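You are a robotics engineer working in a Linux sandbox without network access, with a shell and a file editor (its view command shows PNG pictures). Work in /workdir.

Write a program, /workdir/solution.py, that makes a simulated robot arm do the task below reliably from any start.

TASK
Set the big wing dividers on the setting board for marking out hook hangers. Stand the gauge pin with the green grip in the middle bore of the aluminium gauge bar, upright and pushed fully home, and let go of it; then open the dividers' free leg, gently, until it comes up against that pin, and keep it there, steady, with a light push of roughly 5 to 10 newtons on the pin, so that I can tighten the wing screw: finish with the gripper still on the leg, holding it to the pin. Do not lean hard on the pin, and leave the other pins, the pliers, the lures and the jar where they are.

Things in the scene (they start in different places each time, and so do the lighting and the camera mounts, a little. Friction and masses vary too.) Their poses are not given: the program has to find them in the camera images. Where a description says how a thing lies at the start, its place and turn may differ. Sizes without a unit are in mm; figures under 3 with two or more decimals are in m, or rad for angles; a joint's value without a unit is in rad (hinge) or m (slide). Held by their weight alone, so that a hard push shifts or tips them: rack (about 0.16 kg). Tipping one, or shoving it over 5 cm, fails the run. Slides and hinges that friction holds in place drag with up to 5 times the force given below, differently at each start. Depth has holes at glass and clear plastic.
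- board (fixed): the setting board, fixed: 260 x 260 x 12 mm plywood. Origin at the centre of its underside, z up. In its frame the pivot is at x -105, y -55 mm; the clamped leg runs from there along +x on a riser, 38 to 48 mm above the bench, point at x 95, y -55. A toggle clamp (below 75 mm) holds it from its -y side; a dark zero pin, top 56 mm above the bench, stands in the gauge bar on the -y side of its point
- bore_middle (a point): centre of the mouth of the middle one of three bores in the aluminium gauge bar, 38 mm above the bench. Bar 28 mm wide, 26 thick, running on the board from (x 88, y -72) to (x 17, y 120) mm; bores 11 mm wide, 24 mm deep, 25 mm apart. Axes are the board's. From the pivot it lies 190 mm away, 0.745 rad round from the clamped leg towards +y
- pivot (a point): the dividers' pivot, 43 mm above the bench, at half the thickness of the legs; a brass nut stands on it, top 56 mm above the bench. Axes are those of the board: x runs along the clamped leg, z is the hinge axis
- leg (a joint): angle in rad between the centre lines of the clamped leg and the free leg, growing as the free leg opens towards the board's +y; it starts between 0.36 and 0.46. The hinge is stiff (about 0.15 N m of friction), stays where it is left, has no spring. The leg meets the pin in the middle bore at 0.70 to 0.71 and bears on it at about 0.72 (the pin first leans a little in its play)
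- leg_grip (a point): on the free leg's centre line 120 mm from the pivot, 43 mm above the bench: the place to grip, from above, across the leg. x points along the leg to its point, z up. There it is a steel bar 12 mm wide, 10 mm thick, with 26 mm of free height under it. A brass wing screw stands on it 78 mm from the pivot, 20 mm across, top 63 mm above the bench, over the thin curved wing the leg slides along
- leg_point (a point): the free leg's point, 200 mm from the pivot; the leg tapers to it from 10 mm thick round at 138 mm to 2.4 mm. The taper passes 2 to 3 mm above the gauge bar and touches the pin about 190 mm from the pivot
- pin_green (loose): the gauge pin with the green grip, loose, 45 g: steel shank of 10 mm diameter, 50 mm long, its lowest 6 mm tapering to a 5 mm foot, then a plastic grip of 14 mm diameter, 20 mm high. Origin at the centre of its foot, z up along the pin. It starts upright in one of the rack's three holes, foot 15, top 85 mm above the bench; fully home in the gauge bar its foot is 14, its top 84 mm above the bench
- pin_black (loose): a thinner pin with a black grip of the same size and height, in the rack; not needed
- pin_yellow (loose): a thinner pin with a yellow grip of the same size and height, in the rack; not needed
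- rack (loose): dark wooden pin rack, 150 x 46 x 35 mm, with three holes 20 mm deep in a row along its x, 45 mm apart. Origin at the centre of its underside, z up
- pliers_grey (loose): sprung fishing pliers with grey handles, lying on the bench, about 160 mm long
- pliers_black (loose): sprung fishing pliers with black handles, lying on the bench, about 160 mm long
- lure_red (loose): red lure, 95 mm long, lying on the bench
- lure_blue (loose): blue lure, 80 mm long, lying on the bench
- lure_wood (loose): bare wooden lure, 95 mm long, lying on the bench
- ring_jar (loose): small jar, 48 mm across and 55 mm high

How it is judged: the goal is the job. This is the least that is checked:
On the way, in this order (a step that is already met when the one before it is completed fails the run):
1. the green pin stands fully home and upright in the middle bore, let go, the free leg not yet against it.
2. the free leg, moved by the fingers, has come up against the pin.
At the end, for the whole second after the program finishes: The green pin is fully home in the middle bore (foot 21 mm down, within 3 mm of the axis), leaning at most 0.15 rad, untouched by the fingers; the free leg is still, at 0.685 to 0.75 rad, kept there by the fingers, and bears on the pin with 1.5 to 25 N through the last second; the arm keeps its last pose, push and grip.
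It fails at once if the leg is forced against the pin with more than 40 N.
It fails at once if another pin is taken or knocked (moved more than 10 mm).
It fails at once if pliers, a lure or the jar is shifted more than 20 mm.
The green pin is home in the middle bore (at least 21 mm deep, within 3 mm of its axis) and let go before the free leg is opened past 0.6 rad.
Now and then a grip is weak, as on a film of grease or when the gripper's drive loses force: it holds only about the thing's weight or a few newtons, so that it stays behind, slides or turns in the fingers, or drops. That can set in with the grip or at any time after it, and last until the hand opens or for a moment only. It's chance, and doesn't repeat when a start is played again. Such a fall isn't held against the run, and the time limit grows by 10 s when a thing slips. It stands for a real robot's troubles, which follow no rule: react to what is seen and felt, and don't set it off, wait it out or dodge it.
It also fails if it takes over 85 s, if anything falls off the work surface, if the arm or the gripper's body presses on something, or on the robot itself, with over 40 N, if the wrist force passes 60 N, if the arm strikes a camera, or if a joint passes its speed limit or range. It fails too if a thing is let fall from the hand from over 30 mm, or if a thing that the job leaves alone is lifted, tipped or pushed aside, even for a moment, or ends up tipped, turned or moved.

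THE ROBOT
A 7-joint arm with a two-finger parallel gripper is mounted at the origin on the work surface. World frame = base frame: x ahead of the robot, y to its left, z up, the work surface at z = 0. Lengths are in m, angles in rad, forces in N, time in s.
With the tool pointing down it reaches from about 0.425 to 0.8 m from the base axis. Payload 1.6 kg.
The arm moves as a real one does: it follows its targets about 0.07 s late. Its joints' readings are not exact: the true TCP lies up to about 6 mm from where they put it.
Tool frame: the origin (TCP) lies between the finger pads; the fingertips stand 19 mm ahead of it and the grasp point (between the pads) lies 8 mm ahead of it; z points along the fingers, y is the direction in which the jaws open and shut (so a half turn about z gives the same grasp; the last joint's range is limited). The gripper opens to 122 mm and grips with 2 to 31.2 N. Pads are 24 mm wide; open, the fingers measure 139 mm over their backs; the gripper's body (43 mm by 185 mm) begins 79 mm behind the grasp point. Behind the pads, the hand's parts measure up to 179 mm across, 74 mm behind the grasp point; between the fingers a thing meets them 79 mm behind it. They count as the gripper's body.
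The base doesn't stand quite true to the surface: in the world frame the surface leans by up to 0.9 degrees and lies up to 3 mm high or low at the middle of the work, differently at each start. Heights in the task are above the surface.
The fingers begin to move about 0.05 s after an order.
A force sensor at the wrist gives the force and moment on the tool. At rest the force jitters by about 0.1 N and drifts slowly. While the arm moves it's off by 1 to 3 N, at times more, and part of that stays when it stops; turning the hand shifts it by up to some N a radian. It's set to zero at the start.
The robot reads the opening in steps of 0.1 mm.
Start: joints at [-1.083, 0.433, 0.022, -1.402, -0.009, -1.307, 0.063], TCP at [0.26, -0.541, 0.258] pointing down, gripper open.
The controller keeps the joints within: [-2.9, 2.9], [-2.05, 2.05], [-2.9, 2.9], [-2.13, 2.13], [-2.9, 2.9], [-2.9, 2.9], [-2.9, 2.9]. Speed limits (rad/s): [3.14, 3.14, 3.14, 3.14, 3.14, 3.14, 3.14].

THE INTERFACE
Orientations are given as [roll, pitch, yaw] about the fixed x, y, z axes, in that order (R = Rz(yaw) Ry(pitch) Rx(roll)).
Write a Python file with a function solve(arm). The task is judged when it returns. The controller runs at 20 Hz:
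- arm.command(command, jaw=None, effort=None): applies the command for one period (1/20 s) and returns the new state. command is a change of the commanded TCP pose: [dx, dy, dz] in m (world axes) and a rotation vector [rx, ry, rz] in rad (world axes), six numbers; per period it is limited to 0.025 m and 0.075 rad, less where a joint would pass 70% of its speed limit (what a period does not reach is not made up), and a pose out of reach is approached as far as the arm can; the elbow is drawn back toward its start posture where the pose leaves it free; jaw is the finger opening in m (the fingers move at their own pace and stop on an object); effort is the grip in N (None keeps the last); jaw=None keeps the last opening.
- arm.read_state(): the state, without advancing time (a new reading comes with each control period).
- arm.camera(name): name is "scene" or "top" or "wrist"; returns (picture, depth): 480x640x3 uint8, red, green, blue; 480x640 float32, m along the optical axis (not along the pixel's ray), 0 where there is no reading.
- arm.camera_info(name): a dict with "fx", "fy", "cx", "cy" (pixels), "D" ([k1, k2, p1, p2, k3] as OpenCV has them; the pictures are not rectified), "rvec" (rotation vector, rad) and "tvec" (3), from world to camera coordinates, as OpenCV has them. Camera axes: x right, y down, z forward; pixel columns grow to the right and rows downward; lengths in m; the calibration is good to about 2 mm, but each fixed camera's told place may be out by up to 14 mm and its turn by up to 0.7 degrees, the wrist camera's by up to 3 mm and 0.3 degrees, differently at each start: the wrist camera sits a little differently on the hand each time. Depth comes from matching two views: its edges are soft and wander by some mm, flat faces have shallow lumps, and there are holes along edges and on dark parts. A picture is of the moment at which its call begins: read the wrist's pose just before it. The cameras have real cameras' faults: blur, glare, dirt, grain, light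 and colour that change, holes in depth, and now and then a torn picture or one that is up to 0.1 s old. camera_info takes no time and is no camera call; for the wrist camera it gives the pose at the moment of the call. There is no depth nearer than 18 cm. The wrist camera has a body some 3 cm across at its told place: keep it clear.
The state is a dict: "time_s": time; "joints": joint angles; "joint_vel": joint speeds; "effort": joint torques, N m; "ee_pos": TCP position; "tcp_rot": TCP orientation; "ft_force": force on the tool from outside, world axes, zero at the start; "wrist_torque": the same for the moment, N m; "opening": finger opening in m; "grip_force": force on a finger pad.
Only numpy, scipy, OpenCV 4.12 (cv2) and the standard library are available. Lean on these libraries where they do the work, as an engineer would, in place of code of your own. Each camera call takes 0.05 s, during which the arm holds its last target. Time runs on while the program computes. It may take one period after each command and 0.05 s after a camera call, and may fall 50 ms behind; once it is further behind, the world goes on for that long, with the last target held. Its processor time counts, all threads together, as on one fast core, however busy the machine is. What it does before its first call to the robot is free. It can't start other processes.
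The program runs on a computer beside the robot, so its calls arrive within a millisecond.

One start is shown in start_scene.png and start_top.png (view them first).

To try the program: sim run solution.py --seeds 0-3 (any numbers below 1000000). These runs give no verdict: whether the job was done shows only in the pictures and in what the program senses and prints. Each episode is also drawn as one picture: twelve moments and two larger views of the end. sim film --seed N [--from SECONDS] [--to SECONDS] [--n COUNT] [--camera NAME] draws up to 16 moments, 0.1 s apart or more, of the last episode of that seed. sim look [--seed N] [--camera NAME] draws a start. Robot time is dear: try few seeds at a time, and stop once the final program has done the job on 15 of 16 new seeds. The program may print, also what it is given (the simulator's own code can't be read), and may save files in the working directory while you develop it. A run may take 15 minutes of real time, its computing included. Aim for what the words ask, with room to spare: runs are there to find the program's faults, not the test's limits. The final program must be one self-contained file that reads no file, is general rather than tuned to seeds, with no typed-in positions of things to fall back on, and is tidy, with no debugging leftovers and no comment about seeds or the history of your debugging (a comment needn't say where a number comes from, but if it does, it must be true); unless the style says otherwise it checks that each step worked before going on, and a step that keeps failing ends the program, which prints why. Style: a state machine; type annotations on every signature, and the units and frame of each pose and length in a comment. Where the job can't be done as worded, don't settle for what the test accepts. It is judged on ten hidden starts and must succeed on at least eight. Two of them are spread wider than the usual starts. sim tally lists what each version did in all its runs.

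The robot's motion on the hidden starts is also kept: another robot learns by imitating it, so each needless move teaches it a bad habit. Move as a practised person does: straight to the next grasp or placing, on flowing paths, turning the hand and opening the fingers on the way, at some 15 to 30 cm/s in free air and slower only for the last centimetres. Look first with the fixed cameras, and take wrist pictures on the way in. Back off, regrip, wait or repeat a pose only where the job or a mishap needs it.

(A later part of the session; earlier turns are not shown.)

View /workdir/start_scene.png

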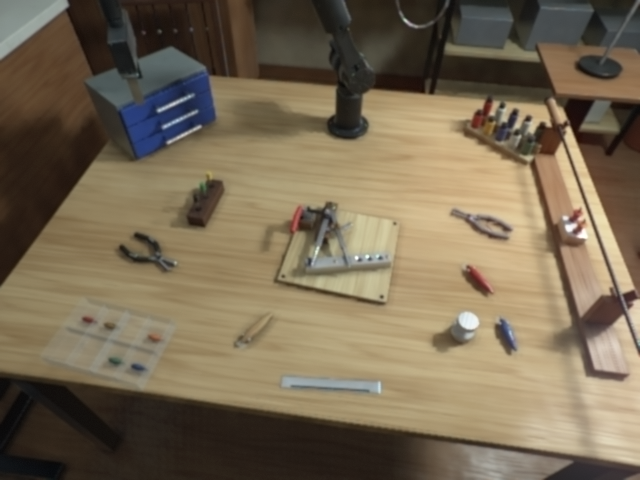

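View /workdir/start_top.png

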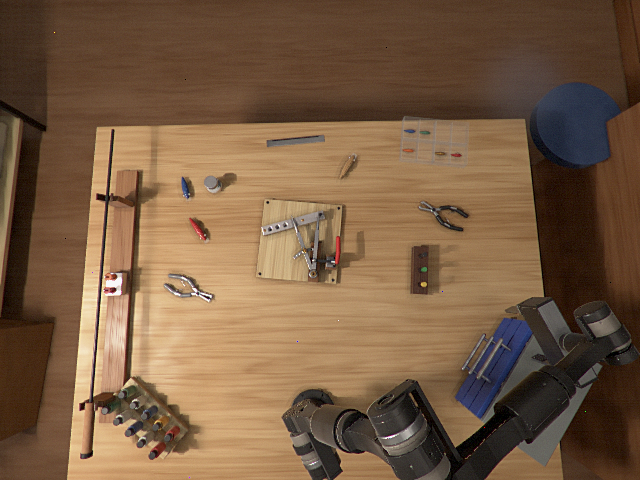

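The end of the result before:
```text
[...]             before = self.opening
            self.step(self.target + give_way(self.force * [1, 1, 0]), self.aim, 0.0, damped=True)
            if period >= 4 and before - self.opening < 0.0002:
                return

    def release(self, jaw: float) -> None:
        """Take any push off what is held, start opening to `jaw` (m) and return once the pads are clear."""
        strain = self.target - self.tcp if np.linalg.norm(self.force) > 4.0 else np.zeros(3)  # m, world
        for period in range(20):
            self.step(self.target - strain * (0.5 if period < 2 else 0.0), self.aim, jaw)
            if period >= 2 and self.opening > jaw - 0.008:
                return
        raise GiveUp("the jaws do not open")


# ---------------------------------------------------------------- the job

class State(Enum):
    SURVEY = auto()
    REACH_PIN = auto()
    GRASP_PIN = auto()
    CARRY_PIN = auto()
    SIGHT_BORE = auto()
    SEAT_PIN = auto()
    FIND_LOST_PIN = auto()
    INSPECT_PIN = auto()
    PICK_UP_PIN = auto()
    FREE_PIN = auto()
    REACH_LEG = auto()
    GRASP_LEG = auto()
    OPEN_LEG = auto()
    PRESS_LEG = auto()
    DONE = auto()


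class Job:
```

```bash
cd /workdir && wc -l solution.py && sed -n 1,420p solution.py
```

```bash
cd /workdir && sed -n 420,800p solution.py
```

```bash
cd /workdir && sed -n '800,$p' solution.py
```

```text
1129 solution.py
"""Stand the green gauge pin in the middle bore, then hold the dividers' free leg against it.

Units are m, rad, s and N throughout. Frames:
  world  the robot's base frame, z up.
  tool   origin at the TCP, z along the fingers, y across the jaws, wrist camera on the +x side.
  board  origin under the board's centre, x along the clamped leg, z normal to the bench.
A "height" is a distance in m above the bench, whose plane is measured by the cameras.
"""
from collections import Counter, deque
from enum import Enum, auto
from itertools import product
from typing import Any, Callable, NamedTuple, Optional, Sequence

import cv2
import numpy as np
from scipy import ndimage, optimize, spatial
from scipy.spatial.transform import Rotation

Array = np.ndarray
RED, GREEN = 0, 1        # channels of a picture

# Board and dividers.
PIVOT = np.array([-0.105, -0.055])                      # m, board xy
BAR_ENDS = np.array([[0.088, -0.072], [0.017, 0.120]])  # m, board xy
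SCREWS = np.array([[0.118, 0.118], [0.118, -0.118]])   # m, board xy: the two screws beyond the bar
LAY_BY = np.array([-0.060, 0.105])                      # m, board xy: empty plywood to lay a fallen pin on
BORE_REACH = 0.190       # m from the pivot to the middle bore
BORE = PIVOT + BORE_REACH * np.array([np.cos(0.745), np.sin(0.745)])                # m, board xy
BORE_DEPTH = 0.024       # m
BOARD_HEIGHT = 0.012     # m, height of the plywood's top
BAR_HEIGHT = 0.038       # m, height of the bores' mouths
LEG_HEIGHT = 0.043       # m, height of the legs' centre lines
LEG_GRIP_REACH = 0.120   # m from the pivot to where the leg is gripped
LEG_WIDTH = 0.012        # m
LEG_START = 0.41         # rad, middle of the range in which the leg starts
LEG_MEETS_PIN = 0.70     # rad

# Green pin.
SHANK_RADIUS = 0.005     # m
GRIP_RADIUS = 0.007      # m, of its plastic grip
TOP_RADIUS = 0.006       # m, of that grip's top as it shows, blurred, against bright wood
GRIP_TO_TOP = 0.010      # m from the centre of that grip to its top
GRIP_TO_FOOT = 0.060     # m from the centre of that grip to the foot
GRIP_HEIGHT = 0.075      # m, height of that centre while the pin stands in the rack or a bore

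# Robot.
PERIOD = 0.05            # s
HOME = np.array([0.26, -0.541, 0.258])                      # m, world: the commanded TCP at the start
HOME_AIM = Rotation.from_euler("xyz", [np.pi, 0.0, -1.122])  # and the commanded tool rotation
SHOULDER = np.array([0.0, 0.0, 0.204])                      # m, world
WRIST = np.array([0.0, 0.0, -0.287])                        # m, tool
UPPER_ARM = 0.492        # m
FOREARM = 0.405          # m
PEAK_SPEED = 0.34        # m/s at the middle of a stroke in free air
PEAK_ACCELERATION = 0.9  # m/s^2
PEAK_SWERVE = 0.16       # m/s^2 in short sideways strokes; more sets the arm rattling in its gears' play
PEAK_TURN_RATE = 1.2     # rad/s
DAMPING = 0.4            # share of a sideways swing that the command follows
PIN_JAW = 0.040          # m, opening in which the standing pin is approached
LEG_JAW = 0.032          # m, opening in which the leg or the fallen pin is approached
EFFORT = 30.0            # N, grip
# Boxes (m, tool x, |y|, z; least and greatest corner) round fingers at LEG_JAW, body, camera and wrist.
HAND_BOXES = np.array([[[-0.011, 0.013, -0.025], [0.011, 0.026, 0.017]],
                       [[-0.016, 0.000, -0.060], [0.016, 0.034, -0.025]],
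                       [[-0.030, 0.000, -0.140], [0.030, 0.100, -0.060]],
                       [[0.000, 0.000, -0.165], [0.095, 0.032, -0.108]],
                       [[-0.050, 0.000, -0.330], [0.050, 0.050, -0.140]]])

SEAT_FORCE = 6.0         # N that count as the pin being stopped
PIN_PUSH = 7.3           # N wanted between leg and pin
TIME_LIMIT = 80.0        # s after which no further step is begun


class GiveUp(Exception):
    """The job cannot go on; the message says why."""


# ---------------------------------------------------------------- geometry

def unit(vector: Array) -> Array:
    return vector / np.linalg.norm(vector)


def heading(angle: float) -> Array:
    """Unit xy vector at `angle` (rad) from x."""
    return np.array([np.cos(angle), np.sin(angle)])


def turn(angle: float) -> Array:
    """2 x 2 matrix of a turn by `angle` (rad)."""
    return np.column_stack([heading(angle), heading(angle + np.pi / 2)])


def bearing(vector: Array) -> float:
    """Angle (rad) of a vector's xy part from x."""
    return float(np.arctan2(vector[1], vector[0]))


def grid(first: Array, second: Array) -> Array:
    """All pairs of two coordinates, shaped (len(first), len(second), 2)."""
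    return np.stack(np.meshgrid(first, second, indexing="ij"), axis=-1)


def in_reach(point: Array) -> bool:
    """Whether a point (m, world) lies in the part of the bench that the hand can work on."""
    return bool(point[0] > 0.22 and 0.33 < np.linalg.norm(point[:2]) < 0.87)


class Bench(NamedTuple):
    """The bench's plane in the world frame: z = slope . xy + level (m)."""
    slope: Array
    level: float

    @property
    def up(self) -> Array:
        """Unit normal, world."""
        return unit(np.append(-self.slope, 1.0))

    def height(self, points: Array) -> Array:
        """Heights (m) of world points (m)."""
        return points[..., 2] - points[..., :2] @ self.slope - self.level

    def plan(self, points: Array) -> Array:
        """World xy (m) of the spots on the bench under world points (m)."""
        return points[..., :2] - np.multiply.outer(self.height(points), self.up[:2])

    def above(self, xy: Array, height: float) -> Array:
        """World points (m) at `height` (m) over the bench's spots at world `xy` (m)."""
        z = np.asarray(xy @ self.slope + self.level)
        return np.concatenate([xy, z[..., None]], axis=-1) + height * self.up

    def facing(self, yaw: float) -> Rotation:
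        """Tool-to-world rotation with the fingers square to the bench and tool x at `yaw` (rad)."""
        side = unit(np.cross(-self.up, np.append(heading(yaw), 0.0)))
        return Rotation.from_matrix(np.column_stack([np.cross(side, -self.up), side, -self.up]))


class Board(NamedTuple):
    """The board's pose and the opening of the dividers."""
    bench: Bench
    centre: Array  # m, world xy
    yaw: float     # rad, board x from world x
    leg: float     # rad, free leg from board x

    def point(self, xy: Array, height: float) -> Array:
        """World points (m) for board `xy` (m) at `height` (m)."""
        return self.bench.above(self.centre + xy @ turn(self.yaw).T, height)

    @property
    def mouth(self) -> Array:
        """Centre of the middle bore's mouth (m, world)."""
        return self.point(BORE, BAR_HEIGHT)


class Pin(NamedTuple):
    """The green pin's pose, in the frame named where it is kept."""
    grip: Array  # m, centre of the plastic grip
    axis: Array  # unit vector from the grip towards the foot

    @property
    def foot(self) -> Array:
        """Centre of the foot (m)."""
        return self.grip + GRIP_TO_FOOT * self.axis

    @property
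    def spine(self) -> Array:
        """Points (m) along the axis from top to foot."""
        return self.grip + np.outer(np.linspace(-GRIP_TO_TOP, GRIP_TO_FOOT, 15), self.axis)


# ---------------------------------------------------------------- seeing

class View:
    """A picture with its depth (m) and the pose of its camera."""

    def __init__(self, info: dict, rgb: Array, depth: Array) -> None:
        self.rgb, self.depth = rgb, depth
        self.matrix = np.array([[info["fx"], 0, info["cx"]], [0, info["fy"], info["cy"]], [0, 0, 1.0]])
        self.distortion = np.asarray(info["D"], float)
        self.rotation = Rotation.from_rotvec(info["rvec"]).as_matrix()  # world to camera
        self.eye = -self.rotation.T @ np.asarray(info["tvec"], float)   # m, world

    def rays(self, pixels: Array) -> Array:
        """World directions of pixels (column, row), scaled to unit depth."""
        flat = np.asarray(pixels, float).reshape(-1, 1, 2)
        if not len(flat):
            return np.zeros((0, 3))
        xy = cv2.undistortPoints(flat, self.matrix, self.distortion).reshape(-1, 2)
        return np.column_stack([xy, np.ones(len(xy))]) @ self.rotation

    def points(self, pixels: Array) -> Array:
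        """World points (m) of those whole pixels (column, row) that have depth."""
        depth = self.depth[pixels[:, 1], pixels[:, 0]]
        return self.eye + self.rays(pixels[depth > 0]) * depth[depth > 0, None]

    def cloud(self, stride: int) -> Array:
        """World points (m) of every `stride`-th row and column."""
        rows, columns = self.depth.shape
        return self.points(grid(np.arange(0, columns, stride), np.arange(0, rows, stride)).reshape(-1, 2))

    def drop_smears(self) -> None:
        """Forget the depth that is smeared across steps, where it belongs to neither surface."""
        square = np.ones((3, 3), np.uint8)
        nearest = cv2.erode(np.where(self.depth > 0, self.depth, np.float32(9.0)), square)  # m
        self.depth = np.where(cv2.dilate(self.depth, square) - nearest < 0.010, self.depth, np.float32(0.0))

    def on_plane(self, pixel: Array, origin: Array, normal: Array) -> Array:
        """Where a pixel's ray meets the plane through `origin` (all world, m)."""
        ray = self.rays(pixel)[0]
        return self.eye + ray * ((origin - self.eye) @ normal) / (ray @ normal)

    def pixels(self, points: Array) -> Array:
        """Pixels (column, row) of world points (m), for the distortion-free wrist camera."""
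        projected = (points - self.eye) @ (self.matrix @ self.rotation).T
        return (projected[..., :2] / projected[..., 2:]).astype(np.float32)

    def sample(self, points: Array, channel: int) -> Array:
        """A channel's values at a 2-D array of world points (m)."""
        return cv2.remap(self.rgb[..., channel].astype(np.float32), self.pixels(points), None, cv2.INTER_LINEAR)

    def brightening(self, points: Array, channel: int) -> Array:
        """Rise in log brightness from row to row of a 2-D array of world points (m)."""
        values = self.sample(points, channel)
        return ndimage.gaussian_filter1d(np.log(values.mean(axis=1) + values.mean() + 1.0), 2.0, order=1)


def fit_bench(cloud: Array) -> Optional[Bench]:
    """The bench's plane from world points (m)."""
    reach = np.hypot(cloud[:, 0], cloud[:, 1])
    near = cloud[(reach > 0.3) & (reach < 0.9) & (cloud[:, 0] > 0.2) & (np.abs(cloud[:, 2]) < 0.05)]
    if len(near) < 500:
        return None
    near = near[::len(near) // 2000 + 1]
    design = np.column_stack([near[:, :2], np.ones(len(near))])
    # A plane with many points under it is the top of the board, not the bench.
    triples = np.random.default_rng(0).integers(len(near), size=(80, 3))
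    planes = (np.linalg.pinv(design[triples]) @ near[triples, 2:])[..., 0]
    misses = near[:, 2] - planes @ design.T
    plane = planes[np.argmax((np.abs(misses) < 0.002).sum(axis=1) - 3 * (misses < -0.006).sum(axis=1))]
    for _ in range(3):
        on = np.abs(near[:, 2] - design @ plane) < 0.004
        plane = np.linalg.lstsq(design[on], near[on, 2], rcond=None)[0]
    return Bench(plane[:2], float(plane[2])) if np.linalg.norm(plane[:2]) < 0.06 else None


def relief(xy: Array, leg: float, blur: float) -> Array:
    """Model heights (m) of board, bar and dividers at board `xy` (m); edges are `blur` (m) wide."""
    def strip(start: Array, end: Array, width: float) -> Array:
        along, offset = unit(end - start), xy - (start + end) / 2
        outside = np.maximum(np.abs(offset @ along) - np.linalg.norm(end - start) / 2,
                             np.abs(offset @ np.array([-along[1], along[0]])) - width / 2)
        return np.clip(0.5 - outside / blur, 0.0, 1.0)

    parts = [0.026 * strip(BAR_ENDS[0], BAR_ENDS[1], 0.028),
             0.026 * strip(PIVOT - [0.015, 0.0], PIVOT + [0.100, 0.0], 0.032)]
    for along in (heading(0.0), heading(leg)):
        parts.append(0.036 * strip(PIVOT, PIVOT + 0.138 * along, LEG_WIDTH))
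        parts.append(0.034 * strip(PIVOT, PIVOT + 0.180 * along, 0.008))
    return BOARD_HEIGHT * strip(np.array([-0.13, 0.0]), np.array([0.13, 0.0]), 0.26) + np.max(parts, axis=0)


def fit_board(cloud: Array, guess: Board, blurs: Sequence[float]) -> tuple[Board, float]:
    """Fit the relief to world points (m), once per edge width in `blurs` (m).

    Also gives the share of the points on the model's raised parts that agree with it,
    or of those on the plywood if the hand hides the rest.
    """
    plan, height = guess.bench.plan(cloud), guess.bench.height(cloud)
    near = (np.abs((plan - guess.centre) @ turn(guess.yaw)).max(axis=1) < 0.16) & (np.abs(height - 0.02) < 0.034)
    plan, height = plan[near], height[near]
    if len(plan) < 300:
        return guess, 0.0

    def model(pose: Array, xy: Array, blur: float) -> Array:
        return relief((xy - pose[:2]) @ turn(pose[2]), pose[3], blur)

    def misses(pose: Array, chosen: Array, blur: float) -> Array:
        return model(pose, plan[chosen], blur) - height[chosen]

    pose = np.array([*guess.centre, guess.yaw, guess.leg])
    for blur in blurs:
        edges = np.flatnonzero(model(pose, plan, 3 * blur) != model(pose, plan, blur))
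        if len(edges) < 50:
            return guess, 0.0
        pose = optimize.least_squares(misses, pose, args=(edges[::len(edges) // 1500 + 1], blur),
                                      loss="soft_l1", f_scale=0.004, x_scale=[0.01, 0.01, 0.1, 0.1],
                                      ftol=1e-3, max_nfev=10).x
    fitted = model(pose, plan, blurs[-1])
    agree = np.abs(fitted - height)[fitted > 0.035] < 0.010
    if len(agree) < 50:
        agree = np.abs(fitted - height)[fitted > 0.011] < 0.004
    return Board(guess.bench, pose[:2], float(pose[2]), float(pose[3])), agree.sum() / max(len(agree), 50)


def find_board(cloud: Array, bench: Bench) -> Optional[Board]:
    """Search a fixed camera's world points (m) for the board, at any turn, anywhere in reach."""
    cell, corner, shape = 0.008, np.array([0.15, -0.70]), (112, 176)  # m; m, world xy; cells
    height = bench.height(cloud)
    index = np.floor((bench.plan(cloud) - corner) / cell).astype(int)
    inside = (index >= 0).all(axis=1) & (index < shape).all(axis=1) & (height > -0.02) & (height < 0.1)
    flat, size = np.ravel_multi_index(index[inside].T, shape), shape[0] * shape[1]
    total = np.bincount(flat, np.clip(height[inside], 0.0, 0.045), size)
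    chart = (total / np.maximum(np.bincount(flat, minlength=size), 1)).reshape(shape).astype(np.float32)
    span = np.arange(-20, 21) * cell  # m
    matches = []
    for yaw in np.arange(-np.pi, np.pi, 0.12):
        template = relief(grid(span, span) @ turn(yaw), LEG_START, 0.014).astype(np.float32)
        _, score, _, (column, row) = cv2.minMaxLoc(cv2.matchTemplate(chart, template, cv2.TM_CCOEFF_NORMED))
        matches.append((score, row, column, yaw))
    score, row, column, yaw = max(matches)
    if score < 0.6:
        return None
    centre = corner + (np.array([row, column]) + len(span) / 2) * cell
    return fit_board(cloud, Board(bench, centre, yaw, LEG_START), [0.012])[0]


def centre_on_screws(view: View, board: Board) -> Board:
    """Shift the board onto the dark screws in its far corners, which show more sharply than any edge in depth."""
    span = np.arange(-0.0095, 0.0096, 0.0005)  # m
    offsets = grid(span, span)                 # m, board xy
    shifts = []
    for screw in SCREWS:
        values = view.sample(board.point(screw + offsets, BOARD_HEIGHT), RED)
        head, wood = np.percentile(values, [5, 60])
        dark = offsets[values < (head + wood) / 2]
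        if head < 0.75 * wood and len(dark) and 0.0027 < np.sqrt(dark.var(axis=0).sum()) < 0.0039:
            shifts.append(dark.mean(axis=0))
    if not shifts or np.ptp(shifts, axis=0).max() > 0.004:
        return board
    return board._replace(centre=board.centre + turn(board.yaw) @ np.mean(shifts, axis=0))


def measure_board(view: View, guess: Board) -> Optional[Board]:
    """The board and the leg's angle from a wrist view."""
    view.drop_smears()
    cloud = view.cloud(3)
    bench = fit_bench(cloud)
    if bench is None:
        return None
    board, agreement = fit_board(cloud, guess._replace(bench=bench), [0.025, 0.010, 0.004])
    return centre_on_screws(view, board) if agreement > 0.72 else None


def green_patches(view: View) -> list[Array]:
    """The pixels (column, row) of each clearly green patch."""
    smooth = cv2.GaussianBlur(view.rgb, (3, 3), 0)
    red, green, blue = cv2.split(np.log(smooth.astype(np.float32) + 6.0))
    # Wood fills most of every picture; by what it is redder than in white light, the light is warm.
    warmth = np.clip(np.median((red - green)[:340:4, ::4]) - 0.22, 0.0, 0.3)
    exposed = (smooth[..., RED] < 225) & (smooth[..., GREEN] > 10)
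    greenness = np.minimum(green - red + warmth, green - blue + 0.05) * exposed
    _, labels = cv2.connectedComponents((greenness > 0.13).astype(np.uint8))
    patches = []
    for label in np.flatnonzero(np.bincount(labels[greenness > 0.19]) >= 6):
        pixels = cv2.findNonZero((labels == label).astype(np.uint8)).reshape(-1, 2)
        values = greenness[pixels[:, 1], pixels[:, 0]]
        patches.append(pixels[values > 0.33 * np.sort(values)[-6]])
    return patches


def grip_sized(view: View, patch: Array, place: Array) -> bool:
    """Whether a patch has about the pixels that the grip would cover at `place` (m, world)."""
    radius = GRIP_RADIUS * view.matrix[0, 0] / (view.rotation[2] @ (place - view.eye))  # pixels
    return 0.4 < len(patch) / (np.pi * radius ** 2) < 6.0


def find_green_grip(view: View, expected: Array, within: float) -> Optional[Array]:
    """Pixels of the grip-sized green patch whose ray passes `within` (m) of `expected` (m, world)."""
    fitting = [patch for patch in green_patches(view) if grip_sized(view, patch, expected)
               and np.linalg.norm(np.cross(unit(view.rays(patch.mean(axis=0))[0]), expected - view.eye)) < within]
    return max(fitting, key=len, default=None)


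def place_standing_grip(view: View, patch: Array, bench: Bench) -> Array:
    """Centre (m, world) of the standing pin's grip whose outline has the same centroid as `patch`."""
    centroid, level = patch.mean(axis=0), bench.above(np.zeros(2), GRIP_HEIGHT)
    ring = bench.plan(view.on_plane(centroid, level, bench.up)) + GRIP_RADIUS * heading(np.arange(0.0, 6.28, 0.2)).T
    rims = np.vstack([bench.above(ring, GRIP_HEIGHT + end) for end in (-GRIP_TO_TOP, GRIP_TO_TOP)])  # m, world
    outline = cv2.moments(cv2.convexHull(view.pixels(rims)))
    return view.on_plane(2 * centroid - np.array([outline["m10"], outline["m01"]]) / outline["m00"], level, bench.up)


def find_racked_pin(view: View, cloud: Array, bench: Bench) -> Optional[tuple[Array, float]]:
    """From a fixed camera: the green grip's centre (m, world) and the yaw (rad, world) of its rack."""
    raised = bench.plan(cloud[np.abs(bench.height(cloud) - 0.035) < 0.008])
    for patch in sorted(green_patches(view), key=len, reverse=True):
        grip = view.on_plane(patch.mean(axis=0), bench.above(np.zeros(2), GRIP_HEIGHT), bench.up)
        heights = bench.height(view.points(patch))
        rack = raised[np.linalg.norm(raised - grip[:2], axis=1) < 0.07]
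        if in_reach(grip) and len(rack) > 25 and (not len(heights) or 0.03 < np.median(heights) < 0.11):
            row = np.linalg.eigh(np.cov(rack.T))[1][:, 1]
            return grip, bearing(row if row[0] > 0 else -row)
    return None


def find_stray_grip(view: View, bench: Bench, last_seen: Array) -> Optional[Array]:
    """Centre (m, world) of the green grip, at whatever height, nearest to `last_seen` (m, world)."""
    found = []
    for patch in green_patches(view):
        points = view.points(patch)
        if len(points) < 3:
            continue
        height = max(np.percentile(bench.height(points), 85) - GRIP_RADIUS, GRIP_RADIUS)  # m
        grip = view.on_plane(patch.mean(axis=0), bench.above(np.zeros(2), height), bench.up)
        if in_reach(grip) and height < 0.11 and grip_sized(view, patch, grip):
            found.append(grip)
    return min(found, key=lambda grip: np.linalg.norm(grip - last_seen), default=None)


def find_shank(cloud: Array, bench: Bench, grip: Array) -> Optional[Array]:
    """Unit direction (world) in which the shank of the fallen pin leaves its `grip` (m, world)."""
    distance = np.linalg.norm(cloud - grip, axis=1)  # m
    offsets = cloud[(distance > 0.012) & (distance < 0.056) & (bench.height(cloud) > 0.003)] - grip  # m, world axes
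    offsets = offsets[::len(offsets) // 2500 + 1]

    def support(axis: Array) -> int:
        """Points on the upper side of a shank along `axis`, less those just outside it."""
        along = offsets @ axis
        radial = offsets - np.outer(along, axis)
        gap = np.linalg.norm(radial[(along > 0.012) & (radial @ bench.up > 0.001)], axis=1) - SHANK_RADIUS  # m
```

```text
        gap = np.linalg.norm(radial[(along > 0.012) & (radial @ bench.up > 0.001)], axis=1) - SHANK_RADIUS  # m
        return int(np.sum(np.abs(gap) < 0.0013) - np.sum((gap > 0.002) & (gap < 0.006)))

    angles, axis = np.zeros(2), np.zeros(3)  # rad: bearing and elevation
    for spread, step in (((np.pi, 0.9), 0.07), ((0.08, 0.08), 0.01)):
        trials = angles + grid(*(np.arange(-half, half, step) for half in spread)).reshape(-1, 2)
        axes = np.column_stack([(heading(trials[:, 0]) * np.cos(trials[:, 1])).T, np.sin(trials[:, 1])])
        best = np.argmax([support(trial) for trial in axes])
        angles, axis = trials[best], axes[best]
    return axis if support(axis) >= 25 else None


def jaw_centre(view: View, tcp: Array, rotation: Rotation, opening: float) -> float:
    """Tool y (m) at which a wrist view shows the middle between the two dark pads."""
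    across = np.arange(-0.006, 0.006, 0.0002)  # m, tool y from where a pad's edge should show
    edges = []
    for side in (-1, 1):
        yz = grid(side * (opening / 2 + 0.0018) + across, np.linspace(-0.025, 0.0, 20))  # m, tool
        front = np.insert(yz, 0, 0.012, axis=-1) @ rotation.as_matrix().T + tcp          # m, world
        edges.append(side * view.brightening(front, GREEN))
    pairs = np.minimum.outer(*edges) * (np.abs(np.subtract.outer(across, across)) < 0.002)
    first, second = np.unravel_index(np.argmax(pairs * np.add.outer(*edges).clip(0.0)), pairs.shape)
    return float(across[first] + across[second]) / 2 if pairs.max() > 0.01 else 0.0


def pin_slide(view: View, pin: Pin, side: Array) -> float:
    """How far (m) the held pin is seen to be moved towards its foot from `pin` (world).

    In the hand's shadow the grip's colour is unsure, so this goes by the far edge of its top,
    dark against the wood between the pads. `side` is tool y in the world frame.
    """
    slides = np.arange(-0.016, 0.016, 0.0004)  # m
    edge = pin.grip - GRIP_TO_TOP * pin.axis - TOP_RADIUS * np.cross(side, pin.axis)  # m, world
    darkening = -view.brightening(edge + grid(slides, np.linspace(-0.002, 0.002, 7)) @ [pin.axis, side], RED)
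    return float(slides[np.argmax(darkening)]) if darkening.max() > 0.025 else 0.0


def held_axis(view: View, pin: Pin, side: Array) -> Array:
    """The held pin's unit axis (world), given its expected pose `pin` and tool y as `side` (both world).

    This goes by the lower part of the shank, where that is far enough from the camera to have depth.
    """
    column, row = view.pixels(pin.foot).astype(int).clip(40, 430)
    window = grid(np.arange(column - 25, column + 25), np.arange(row - 40, row + 40)).reshape(-1, 2)
    axes = np.array([pin.axis, side, np.cross(side, pin.axis)])
    local = (view.points(window) - pin.grip) @ axes.T  # m from the grip: along, aside, towards the camera
    shank = local[(np.abs(local - [0.040, 0.0, 0.0]) < [0.015, 0.014, 0.022]).all(axis=1)]
    if len(shank) < 20:
        return pin.axis
    along, aside, ahead = np.median(shank, axis=0)  # m
    aside *= abs(aside) > 0.003  # the pads keep the pin square unless it is wedged well askew
    return unit(np.array([along, aside, ahead - 0.86 * SHANK_RADIUS]) @ axes)


# ---------------------------------------------------------------- moving

def ease(share: Array) -> Array:
    """Minimum-jerk progress, 0 to 1, at a share of a stroke's duration."""
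    share = np.clip(share, 0.0, 1.0)
    return share ** 3 * (10.0 - 15.0 * share + 6.0 * share ** 2)


def wind(tcp: Array, rotation: Rotation) -> float:
    """How far (rad) the hand at `tcp` (m, world) is turned from facing away from the base."""
    side = rotation.apply([0.0, 1.0, 0.0])
    return bearing(side[:2] @ turn(bearing(tcp) - np.pi / 2))


def attainable(tcp: Array, rotation: Rotation) -> bool:
    """Whether the joints stay well in range, and the wrist bent downwards, with the tool at `tcp` (m, world)."""
    wrist = tcp + rotation.apply(WRIST) - SHOULDER  # m, world axes
    stretch = np.linalg.norm(wrist)                 # m
    if not 0.47 < stretch < 0.86 or abs(wind(tcp, rotation)) > 2.1:
        return False
    droop = (np.arccos((stretch ** 2 + FOREARM ** 2 - UPPER_ARM ** 2) / (2 * stretch * FOREARM))
             - np.arcsin(wrist[2] / stretch))  # rad of the forearm below level
    underside = -np.append(np.sin(droop) * unit(wrist[:2]), np.cos(droop))
    return bool(rotation.apply([0.0, 0.0, 1.0]) @ underside > 0.2)


def obstructs(cloud: Array, tcp: Array, rotation: Rotation) -> int:
    """How many world points (m) the hand would touch at `tcp` (m, world)."""
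    local = rotation.inv().apply(cloud - tcp)  # m, tool
    local[:, 1] = np.abs(local[:, 1])
    return sum(int(((local > least) & (local < greatest)).all(axis=1).sum()) for least, greatest in HAND_BOXES)


def give_way(force: Array) -> Array:
    """The step (m) by which the hand yields to a sideways force (N), in the same frame."""
    size = np.linalg.norm(force)
    return force / (size + 1e-9) * np.clip(0.00012 * (size - 1.5), 0.0, 0.0008)


class Hand:
    """The gripper: its readings, its wrist camera and its motion in the world frame."""

    def __init__(self, arm: Any) -> None:
        self.arm = arm
        self.state = arm.read_state()
        self.target, self.aim = HOME, HOME_AIM                        # commanded TCP (m, world) and rotation
        self.due = HOME                                               # m, world: where the lagging TCP should be
        self.cushion = np.zeros(3)                                    # m, world: damping added to the target
        self.wrenches: deque[Array] = deque([np.zeros(6)], maxlen=3)  # N and N m, world axes
        self.zero = np.zeros(6)                                       # N and N m, world axes

    @property
    def tcp(self) -> Array:
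        """Measured TCP (m, world)."""
        return np.array(self.state["ee_pos"], float)

    @property
    def rotation(self) -> Rotation:
        """Measured tool-to-world rotation."""
        return Rotation.from_euler("xyz", self.state["tcp_rot"])

    @property
    def opening(self) -> float:
        """Gap between the pads (m)."""
        return float(self.state["opening"])

    @property
    def force(self) -> Array:
        """Force on the tool since the last tare (N, world axes)."""
        return (self.wrenches[-1] - self.zero)[:3]

    @property
    def moment(self) -> Array:
        """Moment on the tool since the last tare (N m, world axes)."""
        return (self.wrenches[-1] - self.zero)[3:]

    def tare(self) -> None:
        self.zero = np.mean(self.wrenches, axis=0)

    def look(self, camera: str = "wrist") -> View:
        self.state = self.arm.read_state()
        info = self.arm.camera_info(camera)
        return View(info, *self.arm.camera(camera))

    def step(self, target: Array, aim: Rotation, jaw: Optional[float] = None, damped: bool = False) -> None:
        """One period towards `target` (m, world) and `aim`, with the jaws going to `jaw` (m).

        The arm rattles sideways in the play of its gears. If `damped`, the command goes part of
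        the way with each swing, which softens the rebound.
        """
        sideways = np.append(heading(bearing(self.tcp) + np.pi / 2), 0.0)
        swing = np.clip((self.tcp - self.due) @ sideways, -0.01, 0.01)  # m
        cushion = DAMPING * swing * sideways if damped else 0.7 * self.cushion  # m, world
        change = np.concatenate([target - self.target + cushion - self.cushion, (aim * self.aim.inv()).as_rotvec()])
        self.due, self.cushion = self.target, cushion
        self.state = self.arm.command(change, jaw=jaw, effort=EFFORT)
        self.wrenches.append(np.concatenate([self.state["ft_force"], self.state["wrist_torque"]]))
        self.target, self.aim = target, aim
        if np.linalg.norm(self.force) > 35.0:
            raise GiveUp("the hand ran into something")
        if np.linalg.norm(self.target - self.tcp) > 0.08:
            raise GiveUp("the arm cannot follow its path")

    def glide(self, corners: Sequence[Array], aim: Rotation, speed: float = PEAK_SPEED,
              jaw: Optional[float] = None, brake: Optional[Callable[[], bool]] = None) -> bool:
        """Flow past `corners` (m, world) in overlapping strokes that peak at `speed` (m/s).

        The hand turns to `aim` during the widest stroke. Gives False if `brake` called for an early stop.
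        """
        strokes = np.diff([self.target, *corners], axis=0)  # m, world
        lengths = np.linalg.norm(strokes, axis=1)           # m
        widths = np.linalg.norm(strokes[:, :2], axis=1)     # m
        widest = int(np.argmax(widths))
        # The turn about the vertical goes the way round that keeps the last joint in range.
        start = self.aim
        yaw = wind(corners[-1], aim) + bearing(corners[-1]) - wind(self.target, start) - bearing(self.target)  # rad
        tilt = ((Rotation.from_euler("z", yaw) * start).inv() * aim).as_rotvec()                         # rad, tool
        spans = np.maximum(1.875 * lengths / speed, np.sqrt(5.8 * lengths / PEAK_ACCELERATION)).clip(0.3)  # s
        spans = np.maximum(spans, np.sqrt(5.8 * np.minimum(widths, 0.025) / PEAK_SWERVE))
        spans[widest] = max(spans[widest], 1.875 * np.hypot(yaw, 2 * np.linalg.norm(tilt)) / PEAK_TURN_RATE)
        begins = np.append(0.0, np.cumsum(spans[:-1] - np.minimum(0.6 * spans[:-1], 0.85 * spans[1:])))  # s
        for now in np.arange(PERIOD, (begins + spans).max() + PERIOD / 2, PERIOD):
            done = ease((now - begins) / spans)
            stride = corners[-1] - (1.0 - done) @ strokes - self.target  # m, world
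            turned = Rotation.from_euler("z", done[widest] * yaw) * start * Rotation.from_rotvec(done[widest] * tilt)
            self.step(self.target + stride, turned, jaw, damped=True)
            if brake is not None and brake():
                for fading in (0.75, 0.5, 0.25) if not self.bumps() else (-1.0,):
                    self.step(self.target + fading * stride, self.aim)
                return False
        return True

    def bumps(self) -> bool:
        """Whether something pushes the hand up."""
        return bool(self.force[2] > SEAT_FORCE)

    def settle(self, tolerance: float) -> None:
        """Return once the TCP has been calm for 0.1 s, `tolerance` (m) or less from its target."""
        recent = deque([self.tcp], maxlen=3)  # m, world
        for period in range(40):
            self.step(self.target, self.aim, damped=True)
            recent.append(self.tcp)
            calm = period > 0 and np.linalg.norm(np.ptp(recent, axis=0)[:2]) < 0.4 * tolerance
            if calm and (period > 12 or np.linalg.norm(self.tcp - self.target) < tolerance):
                return

    def close(self) -> None:
        """Shut the jaws until they stop, yielding sideways to what they meet."""
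        self.tare()
        for period in range(30):
            before = self.opening
            self.step(self.target + give_way(self.force * [1, 1, 0]), self.aim, 0.0, damped=True)
            if period >= 4 and before - self.opening < 0.0002:
                return

    def release(self, jaw: float) -> None:
        """Take any push off what is held, start opening to `jaw` (m) and return once the pads are clear."""
        strain = self.target - self.tcp if np.linalg.norm(self.force) > 4.0 else np.zeros(3)  # m, world
        for period in range(20):
            self.step(self.target - strain * (0.5 if period < 2 else 0.0), self.aim, jaw)
            if period >= 2 and self.opening > jaw - 0.008:
                return
        raise GiveUp("the jaws do not open")


# ---------------------------------------------------------------- the job

class State(Enum):
    SURVEY = auto()
    REACH_PIN = auto()
    GRASP_PIN = auto()
    CARRY_PIN = auto()
    SIGHT_BORE = auto()
    SEAT_PIN = auto()
    FIND_LOST_PIN = auto()
    INSPECT_PIN = auto()
    PICK_UP_PIN = auto()
    FREE_PIN = auto()
    REACH_LEG = auto()
    GRASP_LEG = auto()
    OPEN_LEG = auto()
    PRESS_LEG = auto()
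    DONE = auto()


class Job:
    """The state machine: each state's method does its step, checks it and names the next state."""

    MAX_VISITS = 6

    def __init__(self, arm: Any) -> None:
        self.hand = Hand(arm)
        self.visits: Counter[State] = Counter()
        self.trouble = "none"           # the latest thing that went wrong
        self.board: Board               # world: the latest measurement of the board
        self.pin: Pin                   # world: where the green pin was last known to be
        self.held: Pin                  # tool: the green pin in the fingers
        self.perch: Array               # m, world: where its grip was when it last stood upright
        self.around = np.zeros((0, 3))  # m, world: points on the things round the fallen pin
        self.pin_yaw = 0.0              # rad, world: tool x for gripping the standing pin
        self.jaw_offset = 0.0           # m, tool y at which the wrist camera sees the middle of the jaws
        self.drag = 0.0                 # N at the pin's radius that the hinge's friction takes

    def run(self) -> None:
        steps = {State.SURVEY: self.survey, State.REACH_PIN: self.reach_pin, State.GRASP_PIN: self.grasp_pin,
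                 State.CARRY_PIN: self.carry_pin, State.SIGHT_BORE: self.sight_bore, State.SEAT_PIN: self.seat_pin,
                 State.FIND_LOST_PIN: self.find_lost_pin, State.INSPECT_PIN: self.inspect_pin,
                 State.PICK_UP_PIN: self.pick_up_pin, State.FREE_PIN: self.free_pin,
                 State.REACH_LEG: self.reach_leg, State.GRASP_LEG: self.grasp_leg,
                 State.OPEN_LEG: self.open_leg, State.PRESS_LEG: self.press_leg}
        state = State.SURVEY
        while state is not State.DONE:
            self.visits[state] += 1
            if self.visits[state] > self.MAX_VISITS:
                raise GiveUp(f"{state.name} was tried {self.MAX_VISITS} times; last trouble: {self.trouble}")
            if self.hand.state["time_s"] > TIME_LIMIT:
                raise GiveUp(f"no time left for {state.name}; last trouble: {self.trouble}")
            state = steps[state]()

    def setback(self, trouble: str, remedy: State) -> State:
        print(f"{trouble}; going to {remedy.name}")
        self.trouble = trouble
        return remedy

    # ---- the pin

    def survey(self) -> State:
        """Find the board and the racked pin with the fixed cameras."""
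        board, racked = None, None
        for camera in ("top", "scene"):
            view = self.hand.look(camera)
            cloud = view.cloud(2)
            bench = fit_bench(cloud)
            if bench is not None:
                board = board or find_board(cloud, bench)
                racked = racked or find_racked_pin(view, cloud, bench)
            if board and racked:
                self.board, self.pin, self.pin_yaw = board, Pin(racked[0], -board.bench.up), racked[1]
                return State.REACH_PIN
        return self.setback(f"the {'green pin' if board else 'board'} is not to be seen", State.SURVEY)

    def reach_pin(self) -> State:
        """Come down over the standing pin, keeping most of the present height until close to it."""
        hand, bench = self.hand, self.board.bench
        self.perch = self.pin.grip
        hover = self.perch + 0.055 * bench.up  # m, world
        rise = max(0.0, 0.6 * (hand.target - hover) @ bench.up)  # m
        hand.glide([hover + rise * bench.up, hover], bench.facing(self.pin_yaw), jaw=PIN_JAW)
        return State.GRASP_PIN

    def grasp_pin(self) -> State:
        """Centre the jaws on the standing pin by the wrist camera and grip it."""
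        hand = self.hand
        hand.settle(0.007)
        view = hand.look()
        bench, patch = fit_bench(view.cloud(6)), find_green_grip(view, self.pin.grip, 0.045)
        if bench is None or patch is None:
            return self.setback("the green pin is not under the hand", State.FIND_LOST_PIN)
        grip = place_standing_grip(view, patch, bench)  # m, world
        if not self.visits[State.FIND_LOST_PIN]:
            # The fixed camera misplaces the board much as it misplaced the pin.
            self.board = self.board._replace(bench=bench, centre=self.board.centre + (grip - self.pin.grip)[:2])
        self.pin, self.perch = Pin(grip, -bench.up), grip
        self.jaw_offset = jaw_centre(view, hand.tcp, hand.rotation, hand.opening)
        aim = bench.facing(self.pin_yaw)
        spot = grip - aim.apply([0.0, self.jaw_offset, 0.003])  # m, world
        hand.tare()
        if not hand.glide([spot + 0.030 * bench.up, spot], aim, 0.13, brake=hand.bumps):
            return self.setback("the fingers met something beside the pin", State.FIND_LOST_PIN)
        return self.take_hold()

    def take_hold(self) -> State:
        """Close on the pin and note how it sits in the fingers."""
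        hand = self.hand
        hand.settle(0.0025)
        hand.close()
        if self.pin_gone():
            return self.setback("the fingers missed the pin", State.FIND_LOST_PIN)
        # The pads centre the pin and square it to tool y.
        grip = hand.rotation.inv().apply(self.pin.grip - hand.tcp) * [1, 0, 1] + [0.0, self.jaw_offset, 0.0]  # m, tool
        self.held = Pin(grip, unit(hand.rotation.inv().apply(self.pin.axis) * [1, 0, 1]))
        in_bore = np.linalg.norm((self.pin.foot - self.board.mouth)[:2]) < 0.008 and self.foot_depth() > 0.005
        return State.SEAT_PIN if in_bore else State.CARRY_PIN

    def pin_gone(self) -> bool:
        return not 0.008 < self.hand.opening < 0.018

    def held_straight(self) -> bool:
        return bool(self.held.axis[2] > 0.95)

    def held_in_world(self) -> Pin:
        """The held pin's pose in the world frame."""
        rotation = self.hand.rotation
        return Pin(self.hand.tcp + rotation.apply(self.held.grip), rotation.apply(self.held.axis))

    def track_held_pin(self) -> bool:
        """Note how far the pin has slid along its axis in the fingers; False if it is gone."""
        hand = self.hand
        view = hand.look()
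        self.pin = self.held_in_world()
        if self.pin_gone():
            return False
        if self.held_straight():  # the top of a pin held aslant does not show between the pads
            slide = pin_slide(view, self.pin, hand.rotation.apply([0.0, 1.0, 0.0]))
            # A small shift in the picture is as likely one across the pads, which looks the same.
            across = 0.6 * np.clip(slide, -0.005, 0.005)  # m of the apparent slide
            shift = (slide - across) * self.held.axis + [0.6 * across, 0.0, 0.0]  # m, tool
            self.held = self.held._replace(grip=self.held.grip + shift)
        return True

    def over_bore(self, clearance: float) -> tuple[Array, Rotation]:
        """TCP (m, world) and rotation that hold the pin upright, its foot `clearance` (m) over the mouth."""
        board = self.board
        lean = Rotation.align_vectors([0.0, 0.0, 1.0], self.held.axis)[0]
        yaws = board.yaw + LEG_START + np.array([0.0, -0.8, 0.8, -1.2, 1.2, -1.6, 1.6, -2.0, 2.0])  # rad, world
        aims = [board.bench.facing(yaw) * lean for yaw in yaws]
        aim = next((aim for aim in aims if attainable(board.mouth - aim.apply(self.held.foot), aim)), aims[0])
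        return board.mouth + clearance * board.bench.up - aim.apply(self.held.foot), aim

    def foot_depth(self) -> float:
        """How far (m) the held pin's foot is below the bore's mouth."""
        return float(self.foot_to_mouth() @ self.board.bench.up)

    def foot_to_mouth(self) -> Array:
        """From the held pin's foot to the bore's mouth (m, world axes)."""
        return self.board.mouth - self.held_in_world().foot
```

```text

    def carry_pin(self) -> State:
        """Draw the pin straight up and carry it over everything to the middle bore."""
        hand, up = self.hand, self.board.bench.up
        hover, aim = self.over_bore(0.028)
        high = hover + 0.034 * up  # m, world
        lifted = hand.target + max((high - hand.target) @ up, 0.01) * up  # m, world
        arrived = hand.glide([lifted, high, hover], aim, brake=self.pin_gone)
        if not self.track_held_pin():
            return self.setback("the pin slipped out of the fingers", State.FIND_LOST_PIN)
        return State.SIGHT_BORE if arrived else self.setback("the grip faltered", State.CARRY_PIN)

    def sight_bore(self) -> State:
        """Measure bore, leg and the pin's tilt with the wrist camera, and bring the foot to the mouth."""
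        hand = self.hand
        hand.settle(0.005)
        view = hand.look()
        board = measure_board(view, self.board)
        if board is None:
            hand.glide([hand.target + 0.015 * self.board.bench.up], hand.aim)
            return self.setback("the wrist camera cannot make out the gauge bar", State.SIGHT_BORE)
        if self.held_straight():
            axis = held_axis(view, self.held_in_world(), hand.rotation.apply([0.0, 1.0, 0.0]))
            self.board, self.held = board, self.held._replace(axis=hand.rotation.inv().apply(axis))
        else:  # a slanted hand sees neither shank nor leg well enough to measure them
            self.board = board._replace(leg=self.board.leg)
        hand.tare()
        entry, aim = self.over_bore(0.008)
        hand.glide([entry], aim, 0.10, brake=hand.bumps)
        return State.SEAT_PIN

    def seat_pin(self) -> State:
        """Push the pin home, and tell by its depth whether it got there."""
        hand, board = self.hand, self.board
        self.push_down()
        if self.foot_depth() < 0.005 and not self.pin_gone() and self.feel_for_bore():
            self.push_down()
        if not self.track_held_pin():
            return self.setback("the pin slipped out of the fingers at the bore", State.FIND_LOST_PIN)
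        depth = self.foot_depth()
        if depth > BORE_DEPTH - 0.003:
            self.pin = Pin(board.point(BORE, GRIP_HEIGHT), -board.bench.up)
            return State.REACH_LEG
        trouble = f"the pin stopped {1000 * depth:.0f} mm below the mouth"
        if depth > BORE_DEPTH / 2:  # it will stand by itself, and can be gripped afresh
            return self.setback(trouble, State.FIND_LOST_PIN)
        hand.glide([self.over_bore(0.028)[0]], hand.aim)
        return self.setback(trouble, State.SIGHT_BORE)

    def push_down(self) -> None:
        """Lower the pin into the bore, letting its taper steer the hand, until it is stopped."""
        hand, up = self.hand, self.board.bench.up
        stopped, feed = 0, 0.0  # periods; m per period
        for period in range(120):
            depth, load = self.foot_depth(), hand.force @ up
            stopped = stopped + 1 if load > SEAT_FORCE else 0
            if stopped >= (1 if depth > BORE_DEPTH - 0.002 else 6) or depth > BORE_DEPTH + 0.006 or self.pin_gone():
                return
            feed = min(feed + 0.0008, np.interp(depth, [0.002, 0.008, 0.014, 0.019], [0.0016, 0.0025, 0.0025, 0.0009]))
            shift = give_way(hand.force - load * up)  # m, world
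            aside = self.foot_to_mouth() - depth * up  # m, world
            if depth < 0.0 and load < 3.0 and np.linalg.norm(aside) > 0.002:
                feed = min(feed, 0.0004)
                shift = aside * (0.06 if period > 6 else 0.0)
            sink = feed * np.clip((SEAT_FORCE + 3.0 - load) / SEAT_FORCE, -0.3, 1.0)  # m
            hand.step(hand.target + shift - sink * up, hand.aim)

    def feel_for_bore(self) -> bool:
        """Slide a foot that has landed on the bar lightly round a spiral; True once it sinks in."""
        hand, up = self.hand, self.board.bench.up
        landed, before = self.foot_depth(), np.zeros(3)  # m; m, world axes
        for angle in np.arange(0.0, 7 * np.pi, 0.28):
            offset = np.append(0.00034 * angle * heading(angle), 0.0)  # m, world axes
            sink = np.clip(0.0002 * (4.0 - hand.force @ up), -0.001, 0.001)  # m
            hand.step(hand.target + offset - before - sink * up, hand.aim)
            before = offset
            if self.foot_depth() > landed + 0.003:
                return True
        return False

    # ---- a pin that has slipped

    def find_lost_pin(self) -> State:
        """Back off and look for the pin: first where it could still be standing, then everywhere."""
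        hand, bench = self.hand, self.board.bench
        hand.release(LEG_JAW)
        rise = 0.13 + 0.02 * (self.visits[State.FIND_LOST_PIN] - 1) - bench.height(hand.target)  # m
        hand.glide([hand.target + max(rise, 0.0) * bench.up], hand.aim)
        view = hand.look()
        for perch in (self.perch, self.board.point(BORE, GRIP_HEIGHT)):
            if np.linalg.norm((perch - hand.tcp)[:2]) < 0.05 and find_green_grip(view, perch, 0.006) is not None:
                self.pin = Pin(perch, -bench.up)
                return State.REACH_PIN
        for camera in ("wrist", "scene", "top"):
            view = hand.look(camera)
            grip = find_stray_grip(view, fit_bench(view.cloud(4)) or bench, self.pin.grip)
            if grip is not None:
                self.pin = self.pin._replace(grip=grip)
                return State.INSPECT_PIN
        hand.glide([bench.above(0.45 * unit(hand.target[:2]), 0.24)], bench.facing(bearing(hand.target)))
        return self.setback("the green pin is nowhere to be seen", State.FIND_LOST_PIN)

    def inspect_pin(self) -> State:
        """Put the wrist camera over the stray pin and, once it lies still, measure how it lies."""
        hand, bench = self.hand, self.board.bench
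        outward = bearing(self.pin.grip)  # rad, world
        reach = max(np.linalg.norm(self.pin.grip[:2]) - 0.07, 0.44)  # m
        lookout = bench.above(reach * heading(outward), max(0.13, bench.height(self.pin.grip) + 0.09))  # m, world
        hand.glide([lookout], bench.facing(outward), jaw=LEG_JAW)
        for _ in range(12):
            hand.glide([lookout], hand.aim)
            view = hand.look()
            bench = fit_bench(view.cloud(6)) or bench
            grip = find_stray_grip(view, bench, self.pin.grip)
            if grip is None:
                return self.setback("the green pin has rolled out of sight", State.FIND_LOST_PIN)
            moved, self.pin = np.linalg.norm(grip - self.pin.grip), Pin(grip, -bench.up)
            if moved < 0.001:
                break
        if moved >= 0.001 or np.linalg.norm((grip - view.eye)[:2]) > 0.12:
            return self.setback("the green pin has rolled on", State.INSPECT_PIN)
        if bench.height(grip) > GRIP_HEIGHT - 0.006:
            return State.REACH_PIN
        view.drop_smears()
        cloud = view.cloud(1)
        axis = find_shank(cloud, bench, grip)
        if axis is None:
            return self.setback("the fallen pin's shank is not to be seen", State.INSPECT_PIN)
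        self.pin = Pin(grip, axis)
        raised = cloud[bench.height(cloud) > 0.004][::3]  # m, world
        self.around = raised[spatial.distance.cdist(raised, self.pin.spine).min(axis=1) > 0.010]
        return State.PICK_UP_PIN

    def grasp_of_fallen(self, leans: Sequence[float], places: Sequence[float]) -> Optional[tuple[Array, Rotation]]:
        """The first free TCP (m, world) and rotation for gripping the fallen pin.

        `leans` are angles (rad) between fingers and pin, `places` distances (m) from the grip towards the foot.
        """
        up = self.board.bench.up
        side = unit(np.cross(self.pin.axis, up))
        for lean, place, across in product(leans, places, (side, -side)):
            fingers = np.cos(lean) * self.pin.axis + np.sin(lean) * np.cross(self.pin.axis, side)
            aim = Rotation.from_matrix(np.column_stack([np.cross(across, fingers), across, fingers]))
            # The pin goes into the pads' lowest part, which stops just short of what it lies on.
            lowest = np.clip(0.01 * aim.inv().apply(-up)[0], -0.0045, 0.0045)  # m, tool x
            pinch = [lowest, self.jaw_offset, 0.0145 if place < GRIP_TO_TOP else 0.0155]  # m, tool
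            spot = self.pin.grip + place * self.pin.axis - aim.apply(pinch)  # m, world
            if (fingers @ up < -0.55 and attainable(spot, aim) and attainable(spot + 0.1 * up, aim)
                    and all(obstructs(self.around, spot + lift * up, aim) < 8 for lift in (0.003, 0.02))):
                return spot, aim
        return None

    def straddle_fallen(self, spot: Array, aim: Rotation) -> bool:
        """Lower the open fingers to `spot` (m, world); False if they are stopped on the way."""
        hand, up = self.hand, self.board.bench.up
        hand.glide([spot + 0.11 * up, spot + 0.04 * up], aim)
        hand.settle(0.002)
        hand.tare()
        hand.glide([spot], aim, 0.06, brake=hand.bumps)
        return bool((hand.tcp - spot) @ up < 0.006)

    def pick_up_pin(self) -> State:
        """Grip the fallen pin aslant, so that a turn of the wrist can stand it up."""
        grasp = self.grasp_of_fallen((0.8, 0.95, 0.65, 1.1, 0.5), (0.0,))
        if grasp is None:
            return self.setback("the fallen pin's grip is hemmed in", State.FREE_PIN)
        if not self.straddle_fallen(*grasp):
            return self.setback("the fingers met something beside the fallen pin", State.FIND_LOST_PIN)
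        return self.take_hold()

    def way_out(self) -> Optional[Array]:
        """The shortest level shift (m, world axes) that brings the gripped pin out from under things."""
        hand, bench = self.hand, self.board.bench
        spine = self.pin.spine                                                            # m, world
        over = self.around[bench.height(self.around) > bench.height(spine).max() + 0.01]  # m, world
        for distance, angle in product((0.0, 0.01, 0.02, 0.03, 0.045), np.arange(0.0, 6.28, 0.3)):
            shift = np.append(distance * heading(angle), 0.0)
            covering = (spatial.distance.cdist(over[:, :2], (spine + shift)[:, :2]) < GRIP_RADIUS).any(axis=1).sum()
            if covering < 3 and all(obstructs(self.around, hand.tcp + share * shift + 0.004 * bench.up, hand.aim) < 8
                                    for share in (0.5, 1.0)):
                return shift
        return None

    def free_pin(self) -> State:
        """Take a hemmed-in pin wherever it can be got at and lay it on the empty part of the board."""
        hand, board, up = self.hand, self.board, self.board.bench.up
        grasp = self.grasp_of_fallen((1.57, 1.3, 1.85), (0.030, 0.024, 0.038, 0.0, 0.046))
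        if grasp is None:
            raise GiveUp("the fallen pin lies where the fingers cannot get at it")
        if not self.straddle_fallen(*grasp):
            return self.setback("the fingers met something beside the fallen pin", State.FIND_LOST_PIN)
        if self.take_hold() is State.FIND_LOST_PIN:
            return State.FIND_LOST_PIN
        shift = self.way_out()
        if shift is None:
            raise GiveUp("the fallen pin is trapped")
        hand.glide([hand.target + 0.004 * up, hand.target + 0.004 * up + shift], hand.aim, 0.06)
        yaw = board.yaw - np.sign(self.held.axis[0]) * np.pi / 2  # rad, world: the foot points along board -y
        aim = board.bench.facing(yaw) * Rotation.from_euler("y", np.arctan(self.held.axis[2] / self.held.axis[0]))
        self.pin = self.pin._replace(grip=board.point(LAY_BY, BOARD_HEIGHT + GRIP_RADIUS))
        spot = self.pin.grip - aim.apply(self.held.grip)  # m, world
        if hand.glide([hand.target + 0.12 * up, spot + 0.12 * up, spot + 0.02 * up], aim, brake=self.pin_gone):
            hand.tare()
            hand.glide([spot], aim, 0.05, brake=hand.bumps)
        return State.FIND_LOST_PIN

    # ---- the leg

    def on_leg(self, angle: float) -> tuple[Array, Rotation]:
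        """TCP (m, world) and rotation that grip the free leg when it stands at `angle` (rad)."""
        aim = self.board.bench.facing(self.board.yaw + angle)
        spot = self.board.point(PIVOT + LEG_GRIP_REACH * heading(angle), LEG_HEIGHT)  # m, world
        return spot - aim.apply([0.0, self.jaw_offset, 0.007]), aim

    def leg_angle(self) -> float:
        """The gripped leg's angle (rad), from where the jaws are."""
        jaws = self.hand.tcp + self.hand.rotation.apply([0.0, self.jaw_offset, 0.007])  # m, world
        return bearing((jaws - self.board.point(PIVOT, LEG_HEIGHT))[:2] @ turn(self.board.yaw))

    def leg_load(self) -> float:
        """The hand's opening moment about the pivot, as a force (N) at the pin's radius."""
        lever = self.hand.tcp - self.board.point(PIVOT, LEG_HEIGHT)  # m, world
        return float(-(np.cross(lever, self.hand.force) + self.hand.moment) @ self.board.bench.up / BORE_REACH)

    def swing(self, angle: float, twist: float) -> None:
        """For one period go `angle` (rad) round the pivot and turn by `twist` (rad), yielding in other directions."""
        hand, pivot, up = self.hand, self.board.point(PIVOT, LEG_HEIGHT), self.board.bench.up
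        spin, forward = Rotation.from_rotvec(angle * up), unit(np.cross(up, hand.target - pivot))
        slack = give_way(hand.force - (hand.force @ forward) * forward)  # m, world
        hand.step(pivot + spin.apply(hand.target - pivot) + 0.5 * slack, Rotation.from_rotvec(twist * up) * hand.aim)

    def grips_leg(self) -> bool:
        return abs(self.hand.opening - LEG_WIDTH) < 0.003

    def pin_has_left_bore(self) -> bool:
        """Whether the pin is missing from the middle bore and to be seen somewhere else."""
        grip = self.board.point(BORE, GRIP_HEIGHT)  # m, world
        if find_green_grip(self.hand.look(), grip, 0.012) is not None:
            return False
        for camera in ("wrist", "scene"):
            view = self.hand.look(camera)
            stray = find_stray_grip(view, fit_bench(view.cloud(4)) or self.board.bench, grip)
            if stray is not None:
                return bool(np.linalg.norm(stray - grip) > 0.04)
        return False  # glare can hide it; it was felt to go home, and the leg has yet to meet it

    def reach_leg(self) -> State:
        """Let go of the pin, hop across to the free leg, and see that the pin has stayed."""
        hand, up = self.hand, self.board.bench.up
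        hand.release(LEG_JAW)
        spot, aim = self.on_leg(self.board.leg)
        hand.glide([hand.target + 0.045 * up, spot + 0.042 * up], aim, 0.25)
        if self.pin_has_left_bore():
            return self.setback("the pin is not standing in the middle bore", State.FIND_LOST_PIN)
        return State.GRASP_LEG

    def grasp_leg(self) -> State:
        """Come down astride the leg and grip it."""
        hand = self.hand
        spot, aim = self.on_leg(self.board.leg)
        hand.tare()
        if hand.glide([spot], aim, 0.11, LEG_JAW, brake=hand.bumps):
            hand.settle(0.002)
            hand.close()
            if self.grips_leg():
                return State.OPEN_LEG
        hand.release(LEG_JAW)
        hand.glide([spot + 0.080 * self.board.bench.up], aim)
        hand.settle(0.005)
        self.board = measure_board(hand.look(), self.board) or self.board
        return self.setback("the fingers missed the leg", State.GRASP_LEG)

    def regrip_leg(self) -> State:
        """Take the push off a leg that has come loose in the jaws, and open them for a fresh grip."""
        lag = (self.hand.opening - LEG_WIDTH) / 2 / LEG_GRIP_REACH  # rad by which the leg trails the jaws
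        self.board = self.board._replace(leg=self.leg_angle() - lag)
        self.hand.release(LEG_JAW)
        return self.setback("the grip on the leg gave way", State.GRASP_LEG)

    def open_leg(self) -> State:
        """Swing the leg open, weighing the hinge's drag on the way, and creep up to the pin."""
        start, loads, rate = self.leg_angle(), [], 0.0  # rad; N; rad per period
        for _ in range(200):
            angle, load = self.leg_angle(), self.leg_load()
            if not self.grips_leg():
                return self.regrip_leg()
            if angle < LEG_MEETS_PIN - 0.03:
                if load > 12.0:
                    raise GiveUp(f"the leg is blocked at {angle:.2f} rad, short of the pin")
                if angle > start + 0.03:
                    loads.append(load)
                    self.drag = float(np.median(loads[-12:]))
            elif load > self.drag + 2.5:
                return State.PRESS_LEG
            elif angle > LEG_MEETS_PIN + 0.10:
                break
            rate = min(rate + 0.002, np.interp(angle, [LEG_MEETS_PIN - 0.11, LEG_MEETS_PIN - 0.01], [0.016, 0.004]))
            self.swing(rate, rate)
        raise GiveUp("the leg did not meet the pin")

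    def press_leg(self) -> State:
        """Bring the push on the pin to about PIN_PUSH and see it stay there with the hand at rest.

        At rest the hinge may carry all of its drag or none, so half of it is allowed for.
        """
        rested = 0  # periods for which the hand has been still
        for _ in range(160):
            if not self.grips_leg():
                return self.regrip_leg()
            if self.leg_angle() > LEG_MEETS_PIN + 0.10:
                raise GiveUp("the pin gave way to the leg")
            lack = PIN_PUSH + self.drag / 2 - self.leg_load()  # N
            rested = rested + 1 if abs(lack) < (0.6 if rested else 0.3) else 0
            if rested > 8:
                print(f"the leg is held against the pin with about {PIN_PUSH - lack:.1f} N")
                return State.DONE
            if rested:
                self.hand.step(self.hand.target, self.hand.aim)
            else:
                # The leg has stopped, so turning the hand much further would only prise the jaws apart.
                rate = float(np.clip(0.003 * lack, -0.006, 0.006))  # rad per period
                self.swing(rate, 0.2 * rate)
        return self.setback("the push on the pin does not settle", State.PRESS_LEG)


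def solve(arm: Any) -> None:
    try:
        Job(arm).run()
    except GiveUp as reason:
        print(f"stopped: {reason}")
```

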